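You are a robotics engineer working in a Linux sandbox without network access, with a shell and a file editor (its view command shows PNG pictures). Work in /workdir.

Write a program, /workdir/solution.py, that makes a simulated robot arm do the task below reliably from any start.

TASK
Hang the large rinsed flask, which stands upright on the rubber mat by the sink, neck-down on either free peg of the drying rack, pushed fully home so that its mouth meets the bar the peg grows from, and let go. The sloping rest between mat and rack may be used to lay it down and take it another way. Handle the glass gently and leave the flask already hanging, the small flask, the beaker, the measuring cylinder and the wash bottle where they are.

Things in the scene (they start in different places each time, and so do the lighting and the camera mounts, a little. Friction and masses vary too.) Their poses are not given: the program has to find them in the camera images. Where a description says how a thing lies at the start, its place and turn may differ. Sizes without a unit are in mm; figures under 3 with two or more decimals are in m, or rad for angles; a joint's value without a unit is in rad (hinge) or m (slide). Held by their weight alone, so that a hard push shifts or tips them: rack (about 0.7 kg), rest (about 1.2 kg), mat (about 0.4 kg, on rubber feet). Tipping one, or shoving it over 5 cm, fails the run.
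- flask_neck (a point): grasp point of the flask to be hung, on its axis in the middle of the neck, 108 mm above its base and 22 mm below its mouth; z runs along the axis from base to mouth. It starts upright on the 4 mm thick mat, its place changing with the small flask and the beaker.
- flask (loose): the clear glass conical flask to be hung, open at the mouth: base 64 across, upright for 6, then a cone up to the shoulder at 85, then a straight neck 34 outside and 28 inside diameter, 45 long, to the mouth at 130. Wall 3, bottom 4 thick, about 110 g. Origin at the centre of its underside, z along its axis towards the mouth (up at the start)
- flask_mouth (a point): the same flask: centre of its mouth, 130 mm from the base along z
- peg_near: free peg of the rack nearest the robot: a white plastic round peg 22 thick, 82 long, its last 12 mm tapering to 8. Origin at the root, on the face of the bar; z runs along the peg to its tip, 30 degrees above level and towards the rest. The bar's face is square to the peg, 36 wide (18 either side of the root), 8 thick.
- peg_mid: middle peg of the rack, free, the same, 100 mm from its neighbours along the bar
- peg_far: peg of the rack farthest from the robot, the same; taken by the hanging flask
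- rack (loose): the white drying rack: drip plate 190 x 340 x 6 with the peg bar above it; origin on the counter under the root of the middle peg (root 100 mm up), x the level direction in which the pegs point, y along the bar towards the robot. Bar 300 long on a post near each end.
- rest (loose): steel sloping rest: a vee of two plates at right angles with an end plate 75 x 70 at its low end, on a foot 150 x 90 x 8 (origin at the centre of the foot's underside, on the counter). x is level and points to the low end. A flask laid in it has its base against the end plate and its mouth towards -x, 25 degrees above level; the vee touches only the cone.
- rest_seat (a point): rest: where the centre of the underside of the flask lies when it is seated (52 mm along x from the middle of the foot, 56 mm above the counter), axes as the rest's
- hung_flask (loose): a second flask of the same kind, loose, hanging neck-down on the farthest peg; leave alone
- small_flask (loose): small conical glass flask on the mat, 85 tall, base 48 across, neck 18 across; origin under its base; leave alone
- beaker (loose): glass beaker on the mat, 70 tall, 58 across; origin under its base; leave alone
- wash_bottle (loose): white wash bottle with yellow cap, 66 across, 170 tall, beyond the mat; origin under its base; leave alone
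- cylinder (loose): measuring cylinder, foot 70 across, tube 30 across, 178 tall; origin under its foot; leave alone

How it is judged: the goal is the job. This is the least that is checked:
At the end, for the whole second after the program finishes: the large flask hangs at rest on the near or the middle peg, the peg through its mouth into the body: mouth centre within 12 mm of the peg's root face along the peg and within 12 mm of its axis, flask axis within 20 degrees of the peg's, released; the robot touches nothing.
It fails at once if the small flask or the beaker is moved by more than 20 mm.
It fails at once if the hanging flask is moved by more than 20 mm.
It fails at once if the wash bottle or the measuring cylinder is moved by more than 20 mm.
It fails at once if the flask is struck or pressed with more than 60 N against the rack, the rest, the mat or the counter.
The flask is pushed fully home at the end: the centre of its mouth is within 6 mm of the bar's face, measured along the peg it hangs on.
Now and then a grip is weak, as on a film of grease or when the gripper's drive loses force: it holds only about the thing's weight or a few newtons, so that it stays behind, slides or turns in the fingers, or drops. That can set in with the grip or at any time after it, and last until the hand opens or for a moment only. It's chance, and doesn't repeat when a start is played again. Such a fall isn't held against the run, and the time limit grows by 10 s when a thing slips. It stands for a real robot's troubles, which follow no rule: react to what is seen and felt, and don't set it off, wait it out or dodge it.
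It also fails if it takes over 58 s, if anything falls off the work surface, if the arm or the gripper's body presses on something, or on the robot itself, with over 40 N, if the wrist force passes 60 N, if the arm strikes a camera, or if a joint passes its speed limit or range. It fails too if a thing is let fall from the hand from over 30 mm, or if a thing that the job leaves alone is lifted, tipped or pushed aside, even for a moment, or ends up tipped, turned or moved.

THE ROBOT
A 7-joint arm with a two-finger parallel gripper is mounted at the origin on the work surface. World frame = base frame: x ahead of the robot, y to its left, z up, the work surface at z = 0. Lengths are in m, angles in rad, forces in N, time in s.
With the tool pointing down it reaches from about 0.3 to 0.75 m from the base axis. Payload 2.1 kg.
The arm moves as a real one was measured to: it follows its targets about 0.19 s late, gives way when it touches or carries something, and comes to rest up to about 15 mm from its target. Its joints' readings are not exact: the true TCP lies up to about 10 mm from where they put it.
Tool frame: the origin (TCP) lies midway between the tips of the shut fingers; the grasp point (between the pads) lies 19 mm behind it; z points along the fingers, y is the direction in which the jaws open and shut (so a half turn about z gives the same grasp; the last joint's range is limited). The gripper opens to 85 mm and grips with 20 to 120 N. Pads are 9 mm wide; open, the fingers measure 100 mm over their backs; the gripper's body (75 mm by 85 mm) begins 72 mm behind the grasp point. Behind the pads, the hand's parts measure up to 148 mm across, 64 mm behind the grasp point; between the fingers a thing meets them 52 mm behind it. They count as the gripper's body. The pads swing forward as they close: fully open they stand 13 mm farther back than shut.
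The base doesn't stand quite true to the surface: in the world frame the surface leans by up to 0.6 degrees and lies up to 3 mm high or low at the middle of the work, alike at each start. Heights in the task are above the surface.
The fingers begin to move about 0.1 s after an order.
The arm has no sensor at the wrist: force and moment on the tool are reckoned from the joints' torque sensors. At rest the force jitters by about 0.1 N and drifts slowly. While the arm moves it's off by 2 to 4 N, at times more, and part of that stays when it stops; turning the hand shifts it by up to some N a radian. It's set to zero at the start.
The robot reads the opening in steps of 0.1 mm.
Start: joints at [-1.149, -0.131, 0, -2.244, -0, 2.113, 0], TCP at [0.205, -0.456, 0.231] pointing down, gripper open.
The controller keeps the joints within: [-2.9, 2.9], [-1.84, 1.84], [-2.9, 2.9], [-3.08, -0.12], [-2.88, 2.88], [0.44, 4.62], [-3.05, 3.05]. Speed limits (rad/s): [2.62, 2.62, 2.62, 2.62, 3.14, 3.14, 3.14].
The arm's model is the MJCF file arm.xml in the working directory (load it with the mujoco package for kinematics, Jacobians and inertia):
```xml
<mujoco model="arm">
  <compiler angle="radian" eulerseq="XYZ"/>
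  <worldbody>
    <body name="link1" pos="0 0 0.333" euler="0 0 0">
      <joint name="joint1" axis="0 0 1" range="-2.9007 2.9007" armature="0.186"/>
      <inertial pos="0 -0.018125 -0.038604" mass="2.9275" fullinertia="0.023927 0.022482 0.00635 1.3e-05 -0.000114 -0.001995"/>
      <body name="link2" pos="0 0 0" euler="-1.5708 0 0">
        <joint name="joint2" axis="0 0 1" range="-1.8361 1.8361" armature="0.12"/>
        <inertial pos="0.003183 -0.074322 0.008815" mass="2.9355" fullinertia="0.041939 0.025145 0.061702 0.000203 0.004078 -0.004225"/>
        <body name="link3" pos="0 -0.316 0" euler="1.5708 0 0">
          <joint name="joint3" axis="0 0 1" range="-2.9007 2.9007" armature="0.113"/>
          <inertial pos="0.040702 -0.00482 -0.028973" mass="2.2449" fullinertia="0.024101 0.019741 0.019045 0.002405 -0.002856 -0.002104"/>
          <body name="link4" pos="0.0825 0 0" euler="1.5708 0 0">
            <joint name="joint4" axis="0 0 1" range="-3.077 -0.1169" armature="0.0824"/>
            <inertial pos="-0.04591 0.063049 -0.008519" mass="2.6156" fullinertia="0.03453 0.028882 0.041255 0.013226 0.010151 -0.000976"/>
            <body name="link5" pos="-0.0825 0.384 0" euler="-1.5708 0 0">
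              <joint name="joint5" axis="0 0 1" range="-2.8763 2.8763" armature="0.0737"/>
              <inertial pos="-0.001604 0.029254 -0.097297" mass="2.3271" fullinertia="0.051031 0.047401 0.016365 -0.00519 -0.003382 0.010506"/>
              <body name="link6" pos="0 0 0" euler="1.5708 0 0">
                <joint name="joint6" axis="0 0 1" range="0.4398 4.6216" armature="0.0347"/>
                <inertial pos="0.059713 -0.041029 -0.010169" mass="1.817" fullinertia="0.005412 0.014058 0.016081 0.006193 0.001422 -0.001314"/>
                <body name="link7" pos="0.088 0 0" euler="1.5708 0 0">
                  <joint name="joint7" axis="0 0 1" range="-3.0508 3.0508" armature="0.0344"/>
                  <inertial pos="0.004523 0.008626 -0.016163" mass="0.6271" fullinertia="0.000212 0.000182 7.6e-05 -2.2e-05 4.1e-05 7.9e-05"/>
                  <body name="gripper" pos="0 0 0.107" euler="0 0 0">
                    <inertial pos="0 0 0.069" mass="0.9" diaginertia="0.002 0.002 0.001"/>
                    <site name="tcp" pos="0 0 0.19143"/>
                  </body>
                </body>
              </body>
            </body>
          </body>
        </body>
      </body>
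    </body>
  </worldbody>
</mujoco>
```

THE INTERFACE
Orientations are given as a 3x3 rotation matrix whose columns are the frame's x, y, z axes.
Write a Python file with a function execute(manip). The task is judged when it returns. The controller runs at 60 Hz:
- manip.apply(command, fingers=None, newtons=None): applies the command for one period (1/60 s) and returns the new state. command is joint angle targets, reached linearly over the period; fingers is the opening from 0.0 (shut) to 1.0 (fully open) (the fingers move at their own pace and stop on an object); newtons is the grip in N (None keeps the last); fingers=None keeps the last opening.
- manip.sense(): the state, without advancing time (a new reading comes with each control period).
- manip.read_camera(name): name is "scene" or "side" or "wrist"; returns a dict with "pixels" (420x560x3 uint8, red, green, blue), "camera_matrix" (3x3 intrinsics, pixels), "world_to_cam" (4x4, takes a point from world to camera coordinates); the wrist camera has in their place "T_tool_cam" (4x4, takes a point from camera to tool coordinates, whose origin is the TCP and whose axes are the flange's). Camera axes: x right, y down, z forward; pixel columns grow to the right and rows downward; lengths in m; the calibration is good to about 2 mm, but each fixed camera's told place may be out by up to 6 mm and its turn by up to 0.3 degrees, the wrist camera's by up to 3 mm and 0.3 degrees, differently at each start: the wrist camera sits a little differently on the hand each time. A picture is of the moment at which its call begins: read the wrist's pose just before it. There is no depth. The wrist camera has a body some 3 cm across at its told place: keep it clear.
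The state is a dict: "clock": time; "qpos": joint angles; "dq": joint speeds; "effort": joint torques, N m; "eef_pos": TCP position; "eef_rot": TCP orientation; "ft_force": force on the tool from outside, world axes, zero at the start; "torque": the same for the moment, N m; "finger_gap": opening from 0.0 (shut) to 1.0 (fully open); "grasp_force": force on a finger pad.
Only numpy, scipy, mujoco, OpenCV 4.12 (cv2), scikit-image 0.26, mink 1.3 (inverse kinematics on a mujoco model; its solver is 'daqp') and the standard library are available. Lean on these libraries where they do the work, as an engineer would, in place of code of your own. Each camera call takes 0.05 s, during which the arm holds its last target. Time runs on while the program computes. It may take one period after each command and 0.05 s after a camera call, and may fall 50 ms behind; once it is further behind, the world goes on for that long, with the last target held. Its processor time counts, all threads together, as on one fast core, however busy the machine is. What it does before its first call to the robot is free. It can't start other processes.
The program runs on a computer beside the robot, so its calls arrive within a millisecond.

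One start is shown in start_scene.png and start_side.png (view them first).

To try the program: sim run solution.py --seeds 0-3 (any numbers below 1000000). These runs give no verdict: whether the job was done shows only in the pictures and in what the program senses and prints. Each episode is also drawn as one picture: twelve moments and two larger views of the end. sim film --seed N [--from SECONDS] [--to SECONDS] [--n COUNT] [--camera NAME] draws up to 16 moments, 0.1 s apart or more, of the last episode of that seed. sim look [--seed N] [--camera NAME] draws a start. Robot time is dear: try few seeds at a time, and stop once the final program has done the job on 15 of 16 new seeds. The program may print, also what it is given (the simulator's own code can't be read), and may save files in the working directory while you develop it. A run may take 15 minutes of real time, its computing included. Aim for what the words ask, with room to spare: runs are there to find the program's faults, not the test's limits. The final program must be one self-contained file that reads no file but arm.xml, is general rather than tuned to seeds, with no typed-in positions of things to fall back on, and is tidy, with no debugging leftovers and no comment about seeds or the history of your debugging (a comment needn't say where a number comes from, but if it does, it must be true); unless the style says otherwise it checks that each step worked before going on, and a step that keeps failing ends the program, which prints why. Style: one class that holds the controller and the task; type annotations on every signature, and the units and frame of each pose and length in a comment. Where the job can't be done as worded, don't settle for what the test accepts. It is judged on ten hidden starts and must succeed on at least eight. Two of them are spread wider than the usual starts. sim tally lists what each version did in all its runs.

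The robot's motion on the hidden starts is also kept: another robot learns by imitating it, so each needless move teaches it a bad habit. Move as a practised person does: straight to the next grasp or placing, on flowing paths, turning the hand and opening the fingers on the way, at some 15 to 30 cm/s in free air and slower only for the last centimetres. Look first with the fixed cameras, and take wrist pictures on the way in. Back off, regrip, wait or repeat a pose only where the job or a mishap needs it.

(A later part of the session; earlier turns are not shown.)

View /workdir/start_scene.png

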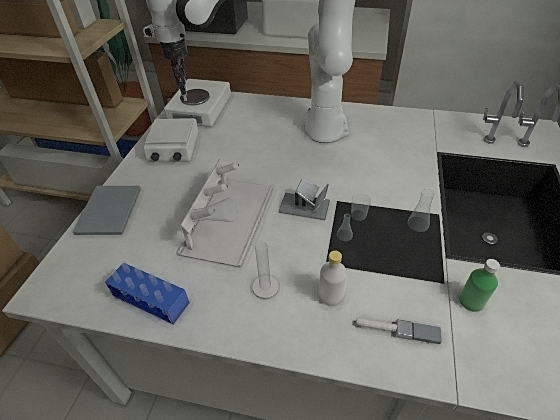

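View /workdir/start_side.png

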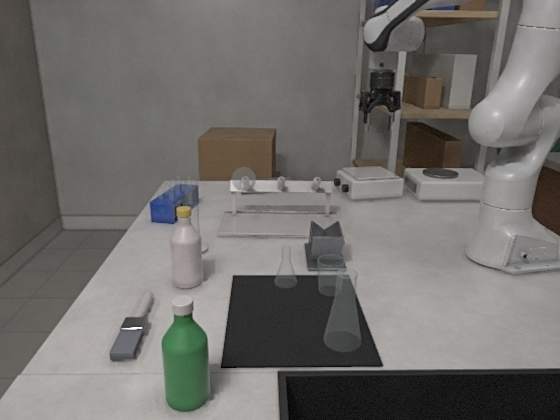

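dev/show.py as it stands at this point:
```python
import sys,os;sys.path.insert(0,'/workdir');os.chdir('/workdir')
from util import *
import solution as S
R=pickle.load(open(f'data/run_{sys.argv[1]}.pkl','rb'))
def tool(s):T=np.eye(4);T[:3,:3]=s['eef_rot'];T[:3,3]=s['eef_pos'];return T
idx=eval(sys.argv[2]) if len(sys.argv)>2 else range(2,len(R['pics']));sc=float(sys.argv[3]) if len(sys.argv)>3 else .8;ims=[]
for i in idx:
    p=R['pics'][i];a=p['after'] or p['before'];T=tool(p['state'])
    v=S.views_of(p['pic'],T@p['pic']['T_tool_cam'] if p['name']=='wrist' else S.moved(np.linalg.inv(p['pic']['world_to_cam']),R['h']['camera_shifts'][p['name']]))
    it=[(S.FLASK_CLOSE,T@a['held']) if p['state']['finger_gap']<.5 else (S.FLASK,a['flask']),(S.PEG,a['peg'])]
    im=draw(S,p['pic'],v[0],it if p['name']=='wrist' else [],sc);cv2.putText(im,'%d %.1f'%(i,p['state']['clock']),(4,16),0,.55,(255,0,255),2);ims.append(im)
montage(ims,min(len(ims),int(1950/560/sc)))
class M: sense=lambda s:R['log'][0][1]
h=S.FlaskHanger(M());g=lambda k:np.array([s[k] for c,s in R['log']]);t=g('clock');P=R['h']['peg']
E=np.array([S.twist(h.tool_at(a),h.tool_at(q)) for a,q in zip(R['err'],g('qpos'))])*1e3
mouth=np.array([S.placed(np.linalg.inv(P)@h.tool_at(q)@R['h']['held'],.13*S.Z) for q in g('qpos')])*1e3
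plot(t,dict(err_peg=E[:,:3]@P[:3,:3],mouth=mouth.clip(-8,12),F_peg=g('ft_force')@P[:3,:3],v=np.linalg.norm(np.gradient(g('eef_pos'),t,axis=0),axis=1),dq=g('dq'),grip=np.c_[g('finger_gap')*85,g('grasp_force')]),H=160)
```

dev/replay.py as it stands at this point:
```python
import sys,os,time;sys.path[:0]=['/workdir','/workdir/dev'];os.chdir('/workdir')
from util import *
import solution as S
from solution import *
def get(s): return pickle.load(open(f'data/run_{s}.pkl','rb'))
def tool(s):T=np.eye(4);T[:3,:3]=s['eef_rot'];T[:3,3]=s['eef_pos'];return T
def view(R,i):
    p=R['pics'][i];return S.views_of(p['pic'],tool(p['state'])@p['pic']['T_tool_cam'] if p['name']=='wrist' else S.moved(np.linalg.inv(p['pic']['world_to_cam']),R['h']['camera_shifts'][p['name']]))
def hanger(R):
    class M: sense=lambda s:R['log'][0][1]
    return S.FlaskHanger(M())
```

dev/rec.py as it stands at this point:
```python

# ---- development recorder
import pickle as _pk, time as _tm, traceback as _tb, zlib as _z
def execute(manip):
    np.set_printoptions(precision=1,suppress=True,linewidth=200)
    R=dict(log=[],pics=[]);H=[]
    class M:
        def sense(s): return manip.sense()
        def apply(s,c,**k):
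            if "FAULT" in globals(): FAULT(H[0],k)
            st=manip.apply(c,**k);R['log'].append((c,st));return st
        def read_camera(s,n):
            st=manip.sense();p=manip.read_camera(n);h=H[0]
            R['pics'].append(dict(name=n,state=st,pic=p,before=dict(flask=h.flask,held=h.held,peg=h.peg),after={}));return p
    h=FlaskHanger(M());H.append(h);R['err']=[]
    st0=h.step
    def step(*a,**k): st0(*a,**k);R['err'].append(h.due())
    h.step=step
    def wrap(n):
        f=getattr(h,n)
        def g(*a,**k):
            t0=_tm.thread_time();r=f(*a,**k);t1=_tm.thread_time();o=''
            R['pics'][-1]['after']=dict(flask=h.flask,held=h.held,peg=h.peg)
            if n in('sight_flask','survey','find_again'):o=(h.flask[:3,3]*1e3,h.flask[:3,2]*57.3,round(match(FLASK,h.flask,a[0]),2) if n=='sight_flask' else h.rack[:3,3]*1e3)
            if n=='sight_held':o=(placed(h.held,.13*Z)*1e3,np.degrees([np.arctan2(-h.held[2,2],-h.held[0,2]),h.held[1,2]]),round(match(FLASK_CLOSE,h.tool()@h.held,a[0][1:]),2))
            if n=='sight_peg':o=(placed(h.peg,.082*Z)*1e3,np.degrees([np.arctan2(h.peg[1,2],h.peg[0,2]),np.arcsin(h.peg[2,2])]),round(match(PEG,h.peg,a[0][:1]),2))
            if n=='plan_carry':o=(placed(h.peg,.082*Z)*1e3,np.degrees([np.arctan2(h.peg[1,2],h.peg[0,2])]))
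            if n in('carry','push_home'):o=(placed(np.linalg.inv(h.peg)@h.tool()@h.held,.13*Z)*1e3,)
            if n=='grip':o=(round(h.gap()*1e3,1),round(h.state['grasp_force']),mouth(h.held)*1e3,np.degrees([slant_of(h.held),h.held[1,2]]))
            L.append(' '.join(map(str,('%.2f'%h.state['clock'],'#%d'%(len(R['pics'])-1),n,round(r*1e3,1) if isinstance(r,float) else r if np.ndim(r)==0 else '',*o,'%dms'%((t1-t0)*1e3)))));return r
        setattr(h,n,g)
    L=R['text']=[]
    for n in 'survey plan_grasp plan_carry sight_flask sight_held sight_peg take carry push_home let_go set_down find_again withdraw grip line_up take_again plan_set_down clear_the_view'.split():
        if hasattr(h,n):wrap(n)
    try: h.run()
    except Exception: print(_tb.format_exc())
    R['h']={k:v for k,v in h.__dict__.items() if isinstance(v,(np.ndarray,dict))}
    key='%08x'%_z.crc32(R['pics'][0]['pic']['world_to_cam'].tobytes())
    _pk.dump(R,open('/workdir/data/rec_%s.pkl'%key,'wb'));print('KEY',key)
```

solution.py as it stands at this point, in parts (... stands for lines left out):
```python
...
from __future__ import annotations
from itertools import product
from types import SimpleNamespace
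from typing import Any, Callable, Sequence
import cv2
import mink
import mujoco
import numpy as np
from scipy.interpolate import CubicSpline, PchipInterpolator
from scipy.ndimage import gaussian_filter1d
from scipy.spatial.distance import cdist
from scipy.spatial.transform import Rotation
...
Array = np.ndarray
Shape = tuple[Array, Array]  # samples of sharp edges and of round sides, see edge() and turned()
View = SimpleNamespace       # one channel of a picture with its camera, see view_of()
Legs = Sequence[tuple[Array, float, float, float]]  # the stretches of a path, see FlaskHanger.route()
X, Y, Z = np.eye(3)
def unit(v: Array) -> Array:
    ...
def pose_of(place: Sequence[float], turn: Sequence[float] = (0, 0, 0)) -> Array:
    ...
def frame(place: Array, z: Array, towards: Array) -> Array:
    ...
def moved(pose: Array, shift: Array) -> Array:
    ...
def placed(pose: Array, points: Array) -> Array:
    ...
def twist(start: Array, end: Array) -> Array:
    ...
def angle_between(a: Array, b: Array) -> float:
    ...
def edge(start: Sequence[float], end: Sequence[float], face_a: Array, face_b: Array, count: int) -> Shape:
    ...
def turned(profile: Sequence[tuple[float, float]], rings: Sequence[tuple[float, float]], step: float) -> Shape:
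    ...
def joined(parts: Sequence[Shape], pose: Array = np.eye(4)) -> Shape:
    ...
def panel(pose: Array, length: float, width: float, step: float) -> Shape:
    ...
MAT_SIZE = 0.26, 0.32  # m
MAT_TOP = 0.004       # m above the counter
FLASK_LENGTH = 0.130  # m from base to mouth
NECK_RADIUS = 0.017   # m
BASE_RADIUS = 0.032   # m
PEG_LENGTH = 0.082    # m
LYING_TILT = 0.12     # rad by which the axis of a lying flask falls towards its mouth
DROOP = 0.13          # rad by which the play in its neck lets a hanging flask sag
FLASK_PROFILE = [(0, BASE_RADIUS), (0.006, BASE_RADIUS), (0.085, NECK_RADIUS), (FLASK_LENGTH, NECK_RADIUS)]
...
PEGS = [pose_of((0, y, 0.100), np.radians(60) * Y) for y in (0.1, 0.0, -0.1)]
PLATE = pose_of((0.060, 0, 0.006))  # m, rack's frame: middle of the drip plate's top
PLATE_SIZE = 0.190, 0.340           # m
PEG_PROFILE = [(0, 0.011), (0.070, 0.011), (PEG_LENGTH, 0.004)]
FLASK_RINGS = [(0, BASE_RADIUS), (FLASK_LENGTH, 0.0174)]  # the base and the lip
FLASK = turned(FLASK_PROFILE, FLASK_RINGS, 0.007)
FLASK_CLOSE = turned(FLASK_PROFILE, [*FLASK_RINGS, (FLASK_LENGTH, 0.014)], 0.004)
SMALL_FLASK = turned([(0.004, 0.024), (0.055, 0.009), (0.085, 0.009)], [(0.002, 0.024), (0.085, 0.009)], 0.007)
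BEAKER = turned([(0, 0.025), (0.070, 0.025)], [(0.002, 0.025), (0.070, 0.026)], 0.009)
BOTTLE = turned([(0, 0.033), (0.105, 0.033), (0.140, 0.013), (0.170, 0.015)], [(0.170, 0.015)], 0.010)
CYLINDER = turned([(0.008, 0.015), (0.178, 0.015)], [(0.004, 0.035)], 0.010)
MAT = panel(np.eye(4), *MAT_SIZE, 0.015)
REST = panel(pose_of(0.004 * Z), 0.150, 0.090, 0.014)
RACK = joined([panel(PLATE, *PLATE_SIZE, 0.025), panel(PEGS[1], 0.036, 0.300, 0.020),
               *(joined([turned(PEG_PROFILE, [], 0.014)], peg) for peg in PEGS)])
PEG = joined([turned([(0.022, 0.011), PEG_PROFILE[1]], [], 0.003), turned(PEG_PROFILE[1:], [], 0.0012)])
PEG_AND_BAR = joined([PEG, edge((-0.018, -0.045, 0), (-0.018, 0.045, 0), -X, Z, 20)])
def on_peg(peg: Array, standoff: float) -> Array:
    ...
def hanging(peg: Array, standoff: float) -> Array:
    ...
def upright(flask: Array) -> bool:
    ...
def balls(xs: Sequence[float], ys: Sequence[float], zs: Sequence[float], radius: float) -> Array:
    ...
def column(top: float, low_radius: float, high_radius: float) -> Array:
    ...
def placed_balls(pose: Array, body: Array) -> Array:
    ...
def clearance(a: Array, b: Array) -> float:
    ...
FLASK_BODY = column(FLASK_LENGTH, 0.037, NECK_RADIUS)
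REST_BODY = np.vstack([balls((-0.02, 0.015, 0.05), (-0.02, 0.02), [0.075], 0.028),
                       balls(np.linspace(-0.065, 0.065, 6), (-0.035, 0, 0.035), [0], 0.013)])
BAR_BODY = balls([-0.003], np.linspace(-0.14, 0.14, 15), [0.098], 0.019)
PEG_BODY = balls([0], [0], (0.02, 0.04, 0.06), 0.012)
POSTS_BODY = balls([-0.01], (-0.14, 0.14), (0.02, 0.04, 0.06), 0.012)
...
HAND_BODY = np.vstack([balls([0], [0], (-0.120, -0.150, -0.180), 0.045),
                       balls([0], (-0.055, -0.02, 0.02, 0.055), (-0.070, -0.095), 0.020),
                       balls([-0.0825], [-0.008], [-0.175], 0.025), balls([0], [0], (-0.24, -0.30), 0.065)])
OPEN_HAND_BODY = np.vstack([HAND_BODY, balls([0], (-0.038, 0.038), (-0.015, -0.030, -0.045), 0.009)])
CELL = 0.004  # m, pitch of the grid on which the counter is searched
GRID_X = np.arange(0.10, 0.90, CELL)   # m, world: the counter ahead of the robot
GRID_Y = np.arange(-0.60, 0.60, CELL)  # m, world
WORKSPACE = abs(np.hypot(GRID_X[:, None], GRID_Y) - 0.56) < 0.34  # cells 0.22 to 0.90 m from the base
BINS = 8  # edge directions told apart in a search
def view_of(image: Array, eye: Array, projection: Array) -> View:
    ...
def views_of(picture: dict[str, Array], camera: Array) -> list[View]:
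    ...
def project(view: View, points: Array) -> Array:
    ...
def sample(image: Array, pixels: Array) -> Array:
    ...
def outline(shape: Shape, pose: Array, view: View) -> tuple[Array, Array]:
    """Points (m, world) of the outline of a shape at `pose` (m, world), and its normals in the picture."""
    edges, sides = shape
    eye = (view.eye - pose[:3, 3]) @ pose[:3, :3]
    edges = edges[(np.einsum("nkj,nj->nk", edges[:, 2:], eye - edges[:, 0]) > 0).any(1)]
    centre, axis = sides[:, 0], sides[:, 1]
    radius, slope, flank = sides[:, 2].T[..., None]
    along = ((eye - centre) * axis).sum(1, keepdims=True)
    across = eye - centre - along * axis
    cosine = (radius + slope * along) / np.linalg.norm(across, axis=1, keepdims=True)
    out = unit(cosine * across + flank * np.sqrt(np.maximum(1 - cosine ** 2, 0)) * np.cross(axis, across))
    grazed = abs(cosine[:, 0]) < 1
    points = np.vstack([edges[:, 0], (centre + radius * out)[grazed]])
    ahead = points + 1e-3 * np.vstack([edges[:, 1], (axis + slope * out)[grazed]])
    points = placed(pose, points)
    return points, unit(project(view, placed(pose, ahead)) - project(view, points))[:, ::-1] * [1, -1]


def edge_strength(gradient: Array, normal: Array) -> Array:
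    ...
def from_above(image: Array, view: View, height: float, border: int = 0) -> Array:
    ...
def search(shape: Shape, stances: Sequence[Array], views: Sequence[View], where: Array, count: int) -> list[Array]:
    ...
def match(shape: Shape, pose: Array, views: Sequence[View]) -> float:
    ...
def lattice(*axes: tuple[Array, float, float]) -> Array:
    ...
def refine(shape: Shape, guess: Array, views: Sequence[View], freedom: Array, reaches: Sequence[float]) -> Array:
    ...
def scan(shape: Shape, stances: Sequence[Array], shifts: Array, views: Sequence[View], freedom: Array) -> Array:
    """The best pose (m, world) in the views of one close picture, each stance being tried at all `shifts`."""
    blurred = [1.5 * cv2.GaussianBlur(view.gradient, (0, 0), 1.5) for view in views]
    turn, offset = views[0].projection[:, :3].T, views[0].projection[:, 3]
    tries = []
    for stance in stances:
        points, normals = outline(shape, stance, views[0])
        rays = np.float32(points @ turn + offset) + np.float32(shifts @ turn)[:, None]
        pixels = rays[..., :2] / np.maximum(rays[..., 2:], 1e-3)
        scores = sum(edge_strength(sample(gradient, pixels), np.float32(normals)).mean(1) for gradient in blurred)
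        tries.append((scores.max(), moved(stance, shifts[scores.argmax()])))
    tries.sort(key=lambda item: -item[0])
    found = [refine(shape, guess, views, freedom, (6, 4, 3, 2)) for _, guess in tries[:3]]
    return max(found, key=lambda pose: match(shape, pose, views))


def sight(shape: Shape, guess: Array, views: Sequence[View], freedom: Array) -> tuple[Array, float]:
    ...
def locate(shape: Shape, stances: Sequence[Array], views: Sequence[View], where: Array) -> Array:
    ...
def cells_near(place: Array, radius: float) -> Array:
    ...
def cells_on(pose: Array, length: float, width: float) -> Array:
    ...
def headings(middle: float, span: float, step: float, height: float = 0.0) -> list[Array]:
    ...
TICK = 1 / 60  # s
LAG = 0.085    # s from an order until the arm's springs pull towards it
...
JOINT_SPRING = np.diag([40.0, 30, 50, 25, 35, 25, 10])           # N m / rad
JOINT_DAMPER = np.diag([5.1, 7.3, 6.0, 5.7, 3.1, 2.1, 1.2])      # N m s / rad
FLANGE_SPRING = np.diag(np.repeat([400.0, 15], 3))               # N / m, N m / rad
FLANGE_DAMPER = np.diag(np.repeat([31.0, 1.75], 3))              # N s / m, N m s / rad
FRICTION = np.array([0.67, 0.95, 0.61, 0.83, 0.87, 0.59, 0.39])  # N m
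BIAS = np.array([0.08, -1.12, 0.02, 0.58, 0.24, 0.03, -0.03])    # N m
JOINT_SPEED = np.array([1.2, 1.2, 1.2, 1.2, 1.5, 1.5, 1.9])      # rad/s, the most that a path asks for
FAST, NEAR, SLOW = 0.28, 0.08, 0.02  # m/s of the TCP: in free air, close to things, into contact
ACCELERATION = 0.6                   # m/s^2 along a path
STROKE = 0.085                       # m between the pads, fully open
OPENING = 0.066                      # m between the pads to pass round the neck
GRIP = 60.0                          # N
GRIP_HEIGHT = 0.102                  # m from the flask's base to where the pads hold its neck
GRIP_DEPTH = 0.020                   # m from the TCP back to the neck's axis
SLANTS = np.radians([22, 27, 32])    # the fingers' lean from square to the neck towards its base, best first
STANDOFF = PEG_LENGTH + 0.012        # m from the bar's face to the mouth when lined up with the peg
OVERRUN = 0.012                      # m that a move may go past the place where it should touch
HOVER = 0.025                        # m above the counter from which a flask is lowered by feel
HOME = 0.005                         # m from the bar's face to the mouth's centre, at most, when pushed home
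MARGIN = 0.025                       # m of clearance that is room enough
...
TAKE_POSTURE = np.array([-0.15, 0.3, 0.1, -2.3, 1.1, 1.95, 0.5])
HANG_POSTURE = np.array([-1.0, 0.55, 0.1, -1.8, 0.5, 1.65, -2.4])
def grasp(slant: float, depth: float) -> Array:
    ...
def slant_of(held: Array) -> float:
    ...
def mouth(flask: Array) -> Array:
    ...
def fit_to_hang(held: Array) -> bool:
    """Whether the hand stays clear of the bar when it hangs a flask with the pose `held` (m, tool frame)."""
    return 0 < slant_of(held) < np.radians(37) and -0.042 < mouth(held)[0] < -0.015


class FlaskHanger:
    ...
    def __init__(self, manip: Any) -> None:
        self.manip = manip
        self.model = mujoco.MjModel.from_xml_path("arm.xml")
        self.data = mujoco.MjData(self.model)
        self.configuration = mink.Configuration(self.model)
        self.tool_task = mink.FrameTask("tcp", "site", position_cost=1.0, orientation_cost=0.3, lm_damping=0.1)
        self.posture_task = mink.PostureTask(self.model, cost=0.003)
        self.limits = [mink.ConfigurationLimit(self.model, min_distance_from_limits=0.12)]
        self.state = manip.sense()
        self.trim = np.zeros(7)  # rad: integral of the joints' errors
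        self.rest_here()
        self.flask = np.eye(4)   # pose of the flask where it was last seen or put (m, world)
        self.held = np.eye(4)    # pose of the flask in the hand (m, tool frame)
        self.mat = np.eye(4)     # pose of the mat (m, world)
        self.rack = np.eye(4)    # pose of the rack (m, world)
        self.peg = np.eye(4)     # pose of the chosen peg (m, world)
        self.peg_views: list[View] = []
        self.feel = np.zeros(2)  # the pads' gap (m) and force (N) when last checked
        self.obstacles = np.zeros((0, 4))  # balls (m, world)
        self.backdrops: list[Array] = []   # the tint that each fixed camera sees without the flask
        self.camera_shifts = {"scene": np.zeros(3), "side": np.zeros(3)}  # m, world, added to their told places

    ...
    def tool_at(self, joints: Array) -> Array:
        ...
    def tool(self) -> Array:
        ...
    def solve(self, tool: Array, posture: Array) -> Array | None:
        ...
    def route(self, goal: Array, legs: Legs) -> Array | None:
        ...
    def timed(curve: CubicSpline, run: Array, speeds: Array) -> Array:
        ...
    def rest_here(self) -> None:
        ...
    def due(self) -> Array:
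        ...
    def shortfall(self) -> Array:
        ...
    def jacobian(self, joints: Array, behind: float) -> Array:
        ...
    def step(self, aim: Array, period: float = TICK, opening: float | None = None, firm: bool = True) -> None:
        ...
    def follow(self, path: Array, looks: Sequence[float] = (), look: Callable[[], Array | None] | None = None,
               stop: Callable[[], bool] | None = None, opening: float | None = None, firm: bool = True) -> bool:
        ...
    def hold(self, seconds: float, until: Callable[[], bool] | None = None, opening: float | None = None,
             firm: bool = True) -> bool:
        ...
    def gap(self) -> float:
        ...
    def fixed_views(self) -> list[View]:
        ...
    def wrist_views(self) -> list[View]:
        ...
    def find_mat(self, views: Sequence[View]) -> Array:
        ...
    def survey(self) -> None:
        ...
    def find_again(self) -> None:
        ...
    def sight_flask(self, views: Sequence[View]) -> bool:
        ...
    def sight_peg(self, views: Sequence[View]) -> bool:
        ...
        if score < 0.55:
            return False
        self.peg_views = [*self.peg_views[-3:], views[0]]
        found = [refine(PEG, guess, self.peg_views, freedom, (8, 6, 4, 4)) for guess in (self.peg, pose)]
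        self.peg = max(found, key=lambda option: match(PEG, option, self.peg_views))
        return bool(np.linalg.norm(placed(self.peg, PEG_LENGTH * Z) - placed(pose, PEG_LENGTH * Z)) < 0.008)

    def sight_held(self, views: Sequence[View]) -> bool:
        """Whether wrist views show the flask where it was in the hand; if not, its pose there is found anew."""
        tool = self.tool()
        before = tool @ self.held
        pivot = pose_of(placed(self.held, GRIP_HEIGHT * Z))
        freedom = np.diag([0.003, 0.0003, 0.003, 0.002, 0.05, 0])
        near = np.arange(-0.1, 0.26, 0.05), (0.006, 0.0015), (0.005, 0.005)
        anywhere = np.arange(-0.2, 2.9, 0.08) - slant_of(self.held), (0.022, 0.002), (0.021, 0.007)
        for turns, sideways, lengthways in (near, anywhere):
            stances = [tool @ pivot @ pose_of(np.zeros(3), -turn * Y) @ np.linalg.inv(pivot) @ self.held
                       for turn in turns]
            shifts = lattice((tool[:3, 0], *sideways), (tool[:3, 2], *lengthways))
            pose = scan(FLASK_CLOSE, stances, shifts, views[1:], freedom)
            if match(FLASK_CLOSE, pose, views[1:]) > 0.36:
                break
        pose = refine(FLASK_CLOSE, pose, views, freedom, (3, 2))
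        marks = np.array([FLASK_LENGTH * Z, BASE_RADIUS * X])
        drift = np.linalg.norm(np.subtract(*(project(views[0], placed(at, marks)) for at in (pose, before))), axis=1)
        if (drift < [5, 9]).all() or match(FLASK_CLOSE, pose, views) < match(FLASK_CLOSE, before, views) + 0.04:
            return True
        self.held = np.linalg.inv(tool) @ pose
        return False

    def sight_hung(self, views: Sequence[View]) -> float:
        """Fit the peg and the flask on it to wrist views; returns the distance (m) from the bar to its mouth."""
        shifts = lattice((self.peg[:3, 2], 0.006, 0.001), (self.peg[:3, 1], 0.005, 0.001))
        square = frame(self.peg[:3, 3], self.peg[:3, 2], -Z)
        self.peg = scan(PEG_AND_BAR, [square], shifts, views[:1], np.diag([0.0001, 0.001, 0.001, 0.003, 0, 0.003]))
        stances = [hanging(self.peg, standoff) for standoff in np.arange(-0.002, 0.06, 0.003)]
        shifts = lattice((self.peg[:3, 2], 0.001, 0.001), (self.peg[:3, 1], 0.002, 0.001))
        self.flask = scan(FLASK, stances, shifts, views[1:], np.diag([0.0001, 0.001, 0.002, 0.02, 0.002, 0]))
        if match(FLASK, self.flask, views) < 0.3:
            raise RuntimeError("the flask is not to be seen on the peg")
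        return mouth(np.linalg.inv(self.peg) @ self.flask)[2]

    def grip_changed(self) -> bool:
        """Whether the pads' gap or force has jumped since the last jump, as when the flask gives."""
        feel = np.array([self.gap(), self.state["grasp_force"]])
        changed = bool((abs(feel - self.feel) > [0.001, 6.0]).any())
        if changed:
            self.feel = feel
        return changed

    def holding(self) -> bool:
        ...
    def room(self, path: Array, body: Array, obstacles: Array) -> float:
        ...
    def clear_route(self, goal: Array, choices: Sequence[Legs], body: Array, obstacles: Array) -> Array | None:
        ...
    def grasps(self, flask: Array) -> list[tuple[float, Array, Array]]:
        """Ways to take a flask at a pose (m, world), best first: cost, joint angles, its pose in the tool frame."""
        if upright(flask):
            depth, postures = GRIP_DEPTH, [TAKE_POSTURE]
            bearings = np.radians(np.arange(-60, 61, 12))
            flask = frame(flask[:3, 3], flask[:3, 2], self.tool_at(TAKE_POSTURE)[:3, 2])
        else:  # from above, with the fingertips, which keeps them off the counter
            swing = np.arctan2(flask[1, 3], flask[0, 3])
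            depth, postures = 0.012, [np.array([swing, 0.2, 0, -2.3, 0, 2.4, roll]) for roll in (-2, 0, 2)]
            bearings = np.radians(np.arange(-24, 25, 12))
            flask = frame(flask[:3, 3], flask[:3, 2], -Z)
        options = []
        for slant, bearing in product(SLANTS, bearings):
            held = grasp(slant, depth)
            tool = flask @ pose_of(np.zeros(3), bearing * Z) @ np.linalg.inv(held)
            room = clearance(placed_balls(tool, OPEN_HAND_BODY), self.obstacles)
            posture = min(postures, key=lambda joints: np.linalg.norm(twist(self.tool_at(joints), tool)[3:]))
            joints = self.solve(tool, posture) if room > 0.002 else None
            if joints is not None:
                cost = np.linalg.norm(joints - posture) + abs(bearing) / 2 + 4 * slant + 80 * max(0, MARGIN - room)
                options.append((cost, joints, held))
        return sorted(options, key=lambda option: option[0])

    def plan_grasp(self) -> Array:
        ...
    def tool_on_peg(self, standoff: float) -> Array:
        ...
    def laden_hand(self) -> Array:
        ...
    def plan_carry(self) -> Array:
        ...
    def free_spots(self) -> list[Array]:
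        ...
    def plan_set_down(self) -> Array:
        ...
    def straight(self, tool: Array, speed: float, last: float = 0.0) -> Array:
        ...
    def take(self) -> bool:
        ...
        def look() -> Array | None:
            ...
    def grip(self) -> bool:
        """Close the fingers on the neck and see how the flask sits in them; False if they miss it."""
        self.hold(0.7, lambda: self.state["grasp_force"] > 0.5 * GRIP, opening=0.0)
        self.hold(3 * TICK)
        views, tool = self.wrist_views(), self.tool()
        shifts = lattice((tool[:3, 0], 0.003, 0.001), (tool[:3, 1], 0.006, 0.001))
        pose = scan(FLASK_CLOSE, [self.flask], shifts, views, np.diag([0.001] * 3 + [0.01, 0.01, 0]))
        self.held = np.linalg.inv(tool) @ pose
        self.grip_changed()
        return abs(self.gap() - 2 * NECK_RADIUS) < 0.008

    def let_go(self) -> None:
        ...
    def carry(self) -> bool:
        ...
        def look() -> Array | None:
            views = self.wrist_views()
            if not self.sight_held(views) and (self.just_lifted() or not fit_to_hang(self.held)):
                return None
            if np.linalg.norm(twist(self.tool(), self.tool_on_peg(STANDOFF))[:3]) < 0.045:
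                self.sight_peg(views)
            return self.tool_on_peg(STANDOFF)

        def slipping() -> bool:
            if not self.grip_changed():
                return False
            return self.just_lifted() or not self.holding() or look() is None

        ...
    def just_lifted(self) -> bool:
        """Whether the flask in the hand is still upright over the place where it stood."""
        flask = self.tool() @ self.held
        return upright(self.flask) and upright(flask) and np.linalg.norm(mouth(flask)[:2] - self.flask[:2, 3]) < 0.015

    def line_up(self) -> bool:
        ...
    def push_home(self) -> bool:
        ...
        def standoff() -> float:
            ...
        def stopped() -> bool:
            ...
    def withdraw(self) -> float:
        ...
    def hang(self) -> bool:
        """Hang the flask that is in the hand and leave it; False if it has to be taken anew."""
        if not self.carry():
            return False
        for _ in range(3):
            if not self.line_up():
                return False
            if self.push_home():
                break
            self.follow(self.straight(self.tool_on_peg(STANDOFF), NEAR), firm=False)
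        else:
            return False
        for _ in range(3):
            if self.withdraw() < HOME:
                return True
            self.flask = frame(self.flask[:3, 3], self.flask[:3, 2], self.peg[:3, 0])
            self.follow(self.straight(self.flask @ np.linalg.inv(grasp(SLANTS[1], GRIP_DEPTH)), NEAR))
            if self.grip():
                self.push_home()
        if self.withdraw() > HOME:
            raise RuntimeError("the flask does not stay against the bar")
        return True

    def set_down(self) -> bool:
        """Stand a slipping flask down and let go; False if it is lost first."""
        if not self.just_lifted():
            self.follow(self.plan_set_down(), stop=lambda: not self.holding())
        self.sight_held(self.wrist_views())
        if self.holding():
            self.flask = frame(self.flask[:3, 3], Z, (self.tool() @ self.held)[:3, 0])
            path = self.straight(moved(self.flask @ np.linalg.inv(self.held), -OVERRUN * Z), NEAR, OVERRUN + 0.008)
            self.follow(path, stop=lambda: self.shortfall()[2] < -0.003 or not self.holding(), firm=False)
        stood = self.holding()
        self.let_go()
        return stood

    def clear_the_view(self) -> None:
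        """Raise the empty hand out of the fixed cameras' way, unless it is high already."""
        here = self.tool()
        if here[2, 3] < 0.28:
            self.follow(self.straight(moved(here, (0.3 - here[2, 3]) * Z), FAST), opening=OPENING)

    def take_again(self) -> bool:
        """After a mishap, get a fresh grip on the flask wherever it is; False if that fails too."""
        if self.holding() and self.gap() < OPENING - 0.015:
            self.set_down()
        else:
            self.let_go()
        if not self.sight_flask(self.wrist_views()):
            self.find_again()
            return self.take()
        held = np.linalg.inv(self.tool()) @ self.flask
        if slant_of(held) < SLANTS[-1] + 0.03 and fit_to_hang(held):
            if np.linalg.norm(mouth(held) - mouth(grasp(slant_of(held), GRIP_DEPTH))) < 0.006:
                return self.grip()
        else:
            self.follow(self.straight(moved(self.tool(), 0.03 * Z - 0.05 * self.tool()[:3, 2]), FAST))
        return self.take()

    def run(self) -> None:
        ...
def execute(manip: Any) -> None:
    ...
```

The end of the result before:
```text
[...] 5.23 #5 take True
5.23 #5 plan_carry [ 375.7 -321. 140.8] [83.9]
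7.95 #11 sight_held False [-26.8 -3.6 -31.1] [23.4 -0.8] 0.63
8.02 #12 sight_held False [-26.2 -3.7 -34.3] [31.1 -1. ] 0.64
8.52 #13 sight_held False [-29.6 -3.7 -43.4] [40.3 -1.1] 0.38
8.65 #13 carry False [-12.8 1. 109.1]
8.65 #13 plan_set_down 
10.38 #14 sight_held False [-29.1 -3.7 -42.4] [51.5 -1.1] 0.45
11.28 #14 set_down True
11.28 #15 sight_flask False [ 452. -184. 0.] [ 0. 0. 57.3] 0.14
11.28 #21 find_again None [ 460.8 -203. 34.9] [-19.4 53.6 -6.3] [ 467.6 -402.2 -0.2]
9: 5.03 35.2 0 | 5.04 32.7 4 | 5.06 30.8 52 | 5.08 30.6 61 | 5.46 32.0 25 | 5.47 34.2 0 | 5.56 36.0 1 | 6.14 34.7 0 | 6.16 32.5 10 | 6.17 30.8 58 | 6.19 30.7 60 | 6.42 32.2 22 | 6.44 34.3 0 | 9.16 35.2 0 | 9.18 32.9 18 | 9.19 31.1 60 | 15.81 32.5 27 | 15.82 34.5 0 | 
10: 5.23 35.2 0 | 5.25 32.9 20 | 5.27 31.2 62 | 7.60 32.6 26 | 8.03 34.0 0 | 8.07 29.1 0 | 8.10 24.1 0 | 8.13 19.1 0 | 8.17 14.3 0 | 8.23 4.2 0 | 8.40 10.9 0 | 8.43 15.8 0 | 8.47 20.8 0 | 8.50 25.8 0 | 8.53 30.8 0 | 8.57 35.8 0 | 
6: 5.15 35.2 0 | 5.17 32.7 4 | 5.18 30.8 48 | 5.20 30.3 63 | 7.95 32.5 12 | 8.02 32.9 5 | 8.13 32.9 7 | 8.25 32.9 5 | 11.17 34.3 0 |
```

```bash
cd /workdir/dev; python show.py 6 "[13,14,15]" 1.0; cd ..; sim film --seed 6 --from 8.6 --to 12.2 --n 12 --camera scene; cp $(ls -t pics/* | head -1) pics/w.png; cd dev; python -c "
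from replay import *
for s in (10,6):
  R=get(s);h=hanger(R);h.__dict__.update(R['h']);h.state=R['log'][-1][1]
  print(h.flask[:3,3],h.flask[:3,2],h.aim,h.tool()[:3,3]);G=h.grasps(h.flask);print(len(G),[(round(g[0],2),g[1]) for g in G[:3]])
  f=frame(h.flask[:3,3],h.flask[:3,2],-Z)
  for sl in (0.05,.2,.38):
    T=f@np.linalg.inv(grasp(sl,.012));print(sl,T[:3,3],clearance(placed_balls(T,OPEN_HAND_BODY),h.obstacles),[h.solve(T,np.array([0,.2,0,-2.3,0,2.4,r])) for r in (-2,0,2)])
"
```

View /workdir/pics/w.png

View /workdir/pics/z.png

```text
picture: /workdir/pics/part_0_6.png
[ 0.3088 -0.007   0.0327] [-0.987  -0.0825 -0.1379] [-0.9343  0.0761  0.1849 -2.2923  0.6645  1.674  -2.3684] [ 0.3794 -0.1125  0.1842]
0 []
0.05 [ 0.2103 -0.0153  0.0069] -0.035920777930796 [None, None, None]
0.2 [ 0.212  -0.0151  0.0073] -0.05687818535307443 [None, None, None]
0.38 [ 0.214  -0.015   0.0082] -0.10352880097113187 [None, None, None]
[ 0.4608 -0.203   0.0349] [-0.3379  0.9347 -0.11  ] [-0.4667  0.2231  0.4095 -2.3548 -1.0796  2.1248 -0.7246] [ 0.4597 -0.194   0.0884]
3 [(np.float64(5.21), array([-0.1606,  0.4051,  0.1984, -2.9052,  0.5495,  3.9616,  0.7699])), (np.float64(5.7), array([-0.0533,  0.4804,  0.1774, -2.8735,  0.6779,  4.0594,  0.7689])), (np.float64(6.17), array([ 0.0488,  0.5575,  0.1526, -2.8325,  0.7947,  4.1422,  0.7776]))]
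0.05 [ 0.427  -0.1094  0.0118] -0.02442464463421855 [array([ 0.6181,  0.6752, -0.9896, -2.1331, -2.3933,  3.7768, -2.7665]), array([ 0.17  ,  0.1404, -0.3883, -2.6637, -0.3067,  2.8665,  1.3036]), array([-0.1355,  0.132 , -0.1051, -2.6559, -0.4295,  2.851 ,  1.3931])]
0.2 [ 0.4276 -0.1111  0.0122] -0.025201172259338763 [array([ 0.8619,  0.756 , -1.1602, -2.2226, -2.3029,  3.698 , -2.7583]), array([ 0.185 ,  0.142 , -0.409 , -2.6606, -0.8501,  2.868 ,  1.8223]), array([-0.0432,  0.1347, -0.1885, -2.6525, -0.9131,  2.8444,  1.8672])]
0.38 [ 0.4282 -0.113   0.0131] -0.022415757776466406 [array([ 1.1026,  0.9175, -1.294 , -2.3045, -2.1834,  3.6408, -2.728 ]), array([ 0.0559,  0.1476, -0.2084, -2.6339, -1.2961,  2.7282,  2.3001]), array([-0.0109,  0.1463, -0.1419, -2.633 , -1.3062,  2.7196,  2.3061])]
```

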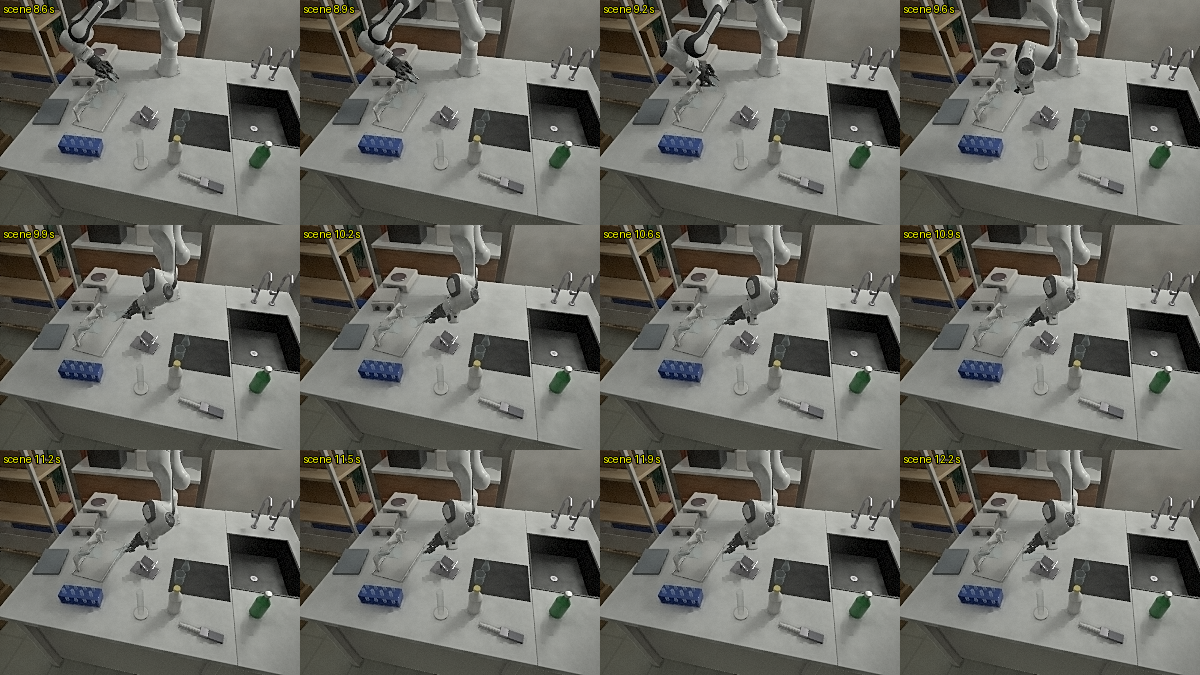

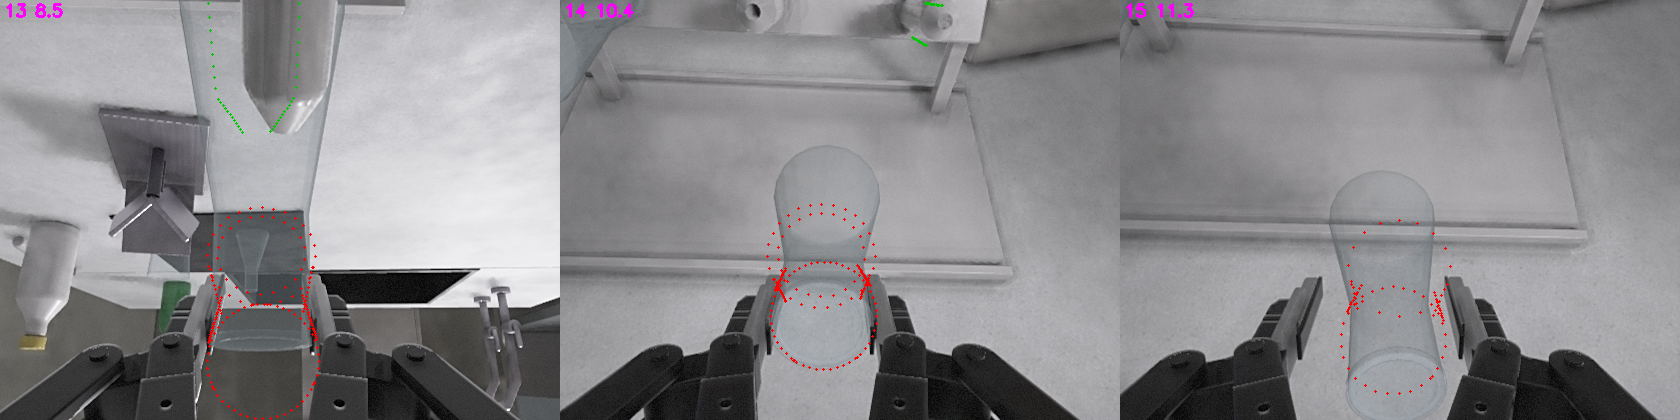

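```bash
cd /workdir/dev; cp ../data/run_6.pkl ../data/run_swing.pkl; cp ../data/run_10.pkl ../data/run_drop.pkl; python - <<'E'
def between(s,a,b,new): i=s.index(a);j=s.index(b,i);return s[:i]+new+s[j:]
s=open('part1.py').read()
s=s.replace('''        scores = sum(edge_strength(sample(gradient, pixels), np.float32(normals)).mean(1) for gradient in blurred)
''','''        gradients = [sample(gradient, pixels) for gradient in blurred]
        scores = sum(edge_strength(gradient, np.float32(normals)).sum(1) for gradient in gradients)
        scores /= np.count_nonzero(gradients[0][..., 0], axis=1) + 0.25 * len(points)
''')
s=s.replace('''    ahead = points + 1e-3 * np.vstack([edges[:, 1], (axis + slope * out)[grazed]])
    points = placed(pose, points)
    return points, unit(project(view, placed(pose, ahead)) - project(view, points))[:, ::-1] * [1, -1]''','''    tangents = unit(np.vstack([edges[:, 1], (axis + slope * out)[grazed]]))
    broadside = abs((tangents * unit(points - eye)).sum(1)) < 0.97
    points, ahead = placed(pose, points[broadside]), placed(pose, (points + 1e-3 * tangents)[broadside])
    return points, unit(project(view, ahead) - project(view, points))[:, ::-1] * [1, -1]''')
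open('part1.py','w').write(s)
s=open('part3.py').read()
s=between(s,'    def sight_held','    def sight_hung','''    def sight_held(self, views: Sequence[View]) -> bool:
        """Whether wrist views show the flask where it was in the hand; if not, its pose there is found anew."""
        tool, tint = self.tool(), views[1:]
        before = tool @ self.held
        freedom = np.diag([0.003, 0.0003, 0.003, 0.002, 0.05, 0])

        def seek(start: Array, turns: Array, sideways: tuple[float, float], lengthways: tuple[float, float]) -> Array:
            """Best pose (m, world) among turns (rad) about the pads and slides (half range, pitch; m) from `start`."""
            stances = [start @ pose_of(GRIP_HEIGHT * Z, -turn * Y) @ pose_of(-GRIP_HEIGHT * Z) for turn in turns]
            shifts = lattice((tool[:3, 0], *sideways), (tool[:3, 2], *lengthways))
            return scan(FLASK_CLOSE, stances, shifts, tint, freedom)

        pose = seek(before, np.arange(-0.1, 0.26, 0.05), (0.006, 0.0015), (0.005, 0.005))
        marks = np.array([FLASK_LENGTH * Z, BASE_RADIUS * X])
        drift = np.linalg.norm(project(tint[0], placed(pose, marks)) - project(tint[0], placed(before, marks)), axis=1)
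        score = match(FLASK_CLOSE, before, tint)
        if score > 0.75 * self.clarity and ((drift < [5, 9]).all() or match(FLASK_CLOSE, pose, tint) < score + 0.04):
            return True
        if match(FLASK_CLOSE, pose, tint) < 0.9 * self.clarity:
            centred = tool @ moved(grasp(0.0, GRIP_DEPTH), placed(self.held, GRIP_HEIGHT * Z)[1] * Y)
            others = [seek(centred, turns, (0.02, 0.0025), (0.016, 0.008))
                      for turns in np.array_split(np.arange(min(slant_of(self.held), 0.4) - 0.2, 3.2, 0.08), 4)]
            pose = max(pose, *others, key=lambda option: match(FLASK_CLOSE, option, tint))
        self.held = np.linalg.inv(tool) @ refine(FLASK_CLOSE, pose, views, freedom, (3, 2))
        return False

''')
s=s.replace('''        self.grip_changed()
        return abs''','''        self.clarity = match(FLASK_CLOSE, pose, views[1:])
        self.feel = np.array([self.gap(), self.state["grasp_force"]])
        return abs''')
s=between(s,"        if upright(flask):\n            depth","            held = grasp(slant, depth)",'''        if upright(flask):
            depth, postures = GRIP_DEPTH, [TAKE_POSTURE]
            slants, bearings = np.radians([22, 27, 32]), np.radians(np.arange(-60, 61, 12))
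            flask = frame(flask[:3, 3], flask[:3, 2], self.tool_at(TAKE_POSTURE)[:3, 2])
        else:  # from above, with the fingertips, which keeps them off the counter
            swing = np.arctan2(flask[1, 3], flask[0, 3])
            depth, postures = 0.012, [np.array([swing, 0.2, 0, -2.3, 0, 2.4, roll]) for roll in (-2, 0, 2)]
            slants, bearings = np.radians(np.arange(-30, 31, 10)), np.zeros(1)
            flask = frame(flask[:3, 3], flask[:3, 2], -Z)
        options = []
        for slant, bearing in product(slants, bearings):
''').replace("+ 4 * slant + 80 * max(0, MARGIN - room)\n                options.append((cost,","+ 4 * abs(slant)\n                options.append((cost + 80 * max(0, MARGIN - room),")
s=s.replace("grasp(SLANTS[1], GRIP_DEPTH)","grasp(MOST_SLANT - 0.2, GRIP_DEPTH)").replace("if slant_of(held) < SLANTS[-1] + 0.03 and fit_to_hang(held):","if slant_of(held) < MOST_SLANT:")
s=between(s,"    def set_down","    def clear_the_view",'''    def set_down(self) -> None:
        """Stand a slipping flask down by feel, unless it is lost first."""
        for _ in range(4):
            self.sight_held(self.wrist_views())
            if not self.holding():
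                return
            if self.over_its_place():
                break
            self.follow(self.plan_set_down(), stop=lambda: not self.holding())
        else:
            raise RuntimeError("the slipping flask cannot be brought upright")
        tool = self.tool()
        flask = tool @ self.held
        stood = frame(np.r_[placed(flask, GRIP_HEIGHT * Z)[:2], self.flask[2, 3] - OVERRUN], Z, flask[:3, 0])
        path = self.straight(stood @ np.linalg.inv(self.held), NEAR, OVERRUN + 0.008)
        self.follow(path, stop=lambda: self.shortfall()[2] < -0.003 or not self.holding(), firm=False)
        self.flask = moved(stood, OVERRUN * Z)

''').replace("just_lifted","over_its_place").replace("is still upright over the place where it stood","is upright over the place where it stood or is to stand")
s=s.replace('''            self.set_down()
        else:
            self.let_go()
''','''            self.set_down()
        self.let_go()
''')
s=s.replace("[0.001, 6.0]","[0.001, 4.0]")
open('part3.py','w').write(s)
s=open('part2.py').read()
s=between(s,"SLANTS =","STANDOFF","MOST_SLANT = np.radians(37)          # of the fingers from square to the neck, if the hand is to pass the bar\n")
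s=s.replace("return 0 < slant_of(held) < np.radians(37) and","return abs(slant_of(held)) < MOST_SLANT and")
s=s.replace("        self.feel =","        self.clarity = 0.0       # how well the flask's outline matched when it was gripped\n        self.feel =",1)
open('part2.py','w').write(s)
E
cat part?.py > ../solution.py; sed -i 's/except Exception: print(_tb.format_exc())/except RuntimeError as e: print("Stopped:",e)\n    except Exception: print(_tb.format_exc()[-700:])/' rec.py
cat > t6.py <<'E'
from replay import *
ims=[]
for s,last in (('0',13),('1_18423',9),('3_18423',9),('2',12),('4',12),('1',12),('3',12),('5',14),('7',14),('8',15),('drop',11),('swing',14)):
  R=get(s);h=hanger(R);P=R['pics'];print('\n--',s,end=' ')
  h.state=P[5]['state'];T=h.tool();v=view(R,5)
  p=scan(FLASK_CLOSE,[T@P[6]['before']['held']],lattice((T[:3,0],.003,.001),(T[:3,1],.006,.001)),v,np.diag([0.001] * 3 + [0.01, 0.01, 0]));h.held=np.linalg.inv(T)@p;h.clarity=match(FLASK_CLOSE,p,v[1:])
  for i in range(5,last+1):
    h.state=P[i]['state'];v=view(R,i);t=time.time();r=h.sight_held(v);t=time.time()-t
    print('%.2f'%match(FLASK_CLOSE,h.tool()@h.held,v[1:])+('' if r else '(#%d %.0f %s %dms)'%(i,np.degrees(slant_of(h.held)),(mouth(h.held)*1e3).round(),t*1e3)),end=' ')
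    if (s,i) in(('swing',13),('swing',14),('drop',10),('drop',11)): ims.append(draw(S,P[i]['pic'],v[0],[(FLASK_CLOSE,h.tool()@h.held)],.8))
montage(ims,4)
E
OMP_NUM_THREADS=1 python t6.py
```

View /workdir/pics/z.png

```text

-- 0 0.49 0.48 0.43 0.42 0.39 0.40 0.42 0.37 0.41 
-- 1_18423 0.44 0.49(#6 25 [-29.  -0. -30.] 15ms) 0.43(#7 34 [-25.  -0. -35.] 80ms) 0.43 0.43 
-- 3_18423 0.60 0.59(#6 26 [-29.  -2. -26.] 16ms) 0.61 0.55(#8 34 [-27.  -3. -29.] 15ms) 0.51 
-- 2 0.48 0.47 0.51 0.50 0.45 0.47 0.47 0.44 
-- 4 0.61 0.61 0.58 0.52 0.52 0.51 0.52 0.48 
-- 1 0.44 0.46 0.49 0.43 0.44 0.42 0.40 0.41 
-- 3 0.60 0.59 0.62 0.54 0.50 0.50 0.52 0.51 
-- 5 0.28 0.30 0.31 0.31 0.28 0.26 0.29 0.27 0.25 0.26 
-- 7 0.60 0.60 0.59 0.57 0.59 0.54 0.54 0.56 0.57 0.54 
-- 8 0.54 0.54 0.56 0.47 0.44 0.53(#10 29 [-25.  -1. -30.] 14ms) 0.45 0.45 0.41 0.42 0.50(#15 28 [-23.  -1. -28.] 16ms) 
-- drop 0.63 0.64 0.65 0.58 0.52 0.42(#10 83 [  1.   0. -65.] 80ms) 0.30(#11 39 [-17.   0. -28.] 75ms) 
-- swing 0.67 0.66 0.68 0.66 0.62 0.58 0.57 0.63(#12 32 [-25.  -4. -35.] 15ms) 0.65(#13 148 [  3.  -3. -48.] 78ms) 0.73(#14 95 [ -3.  -3. -45.] 83ms)
```

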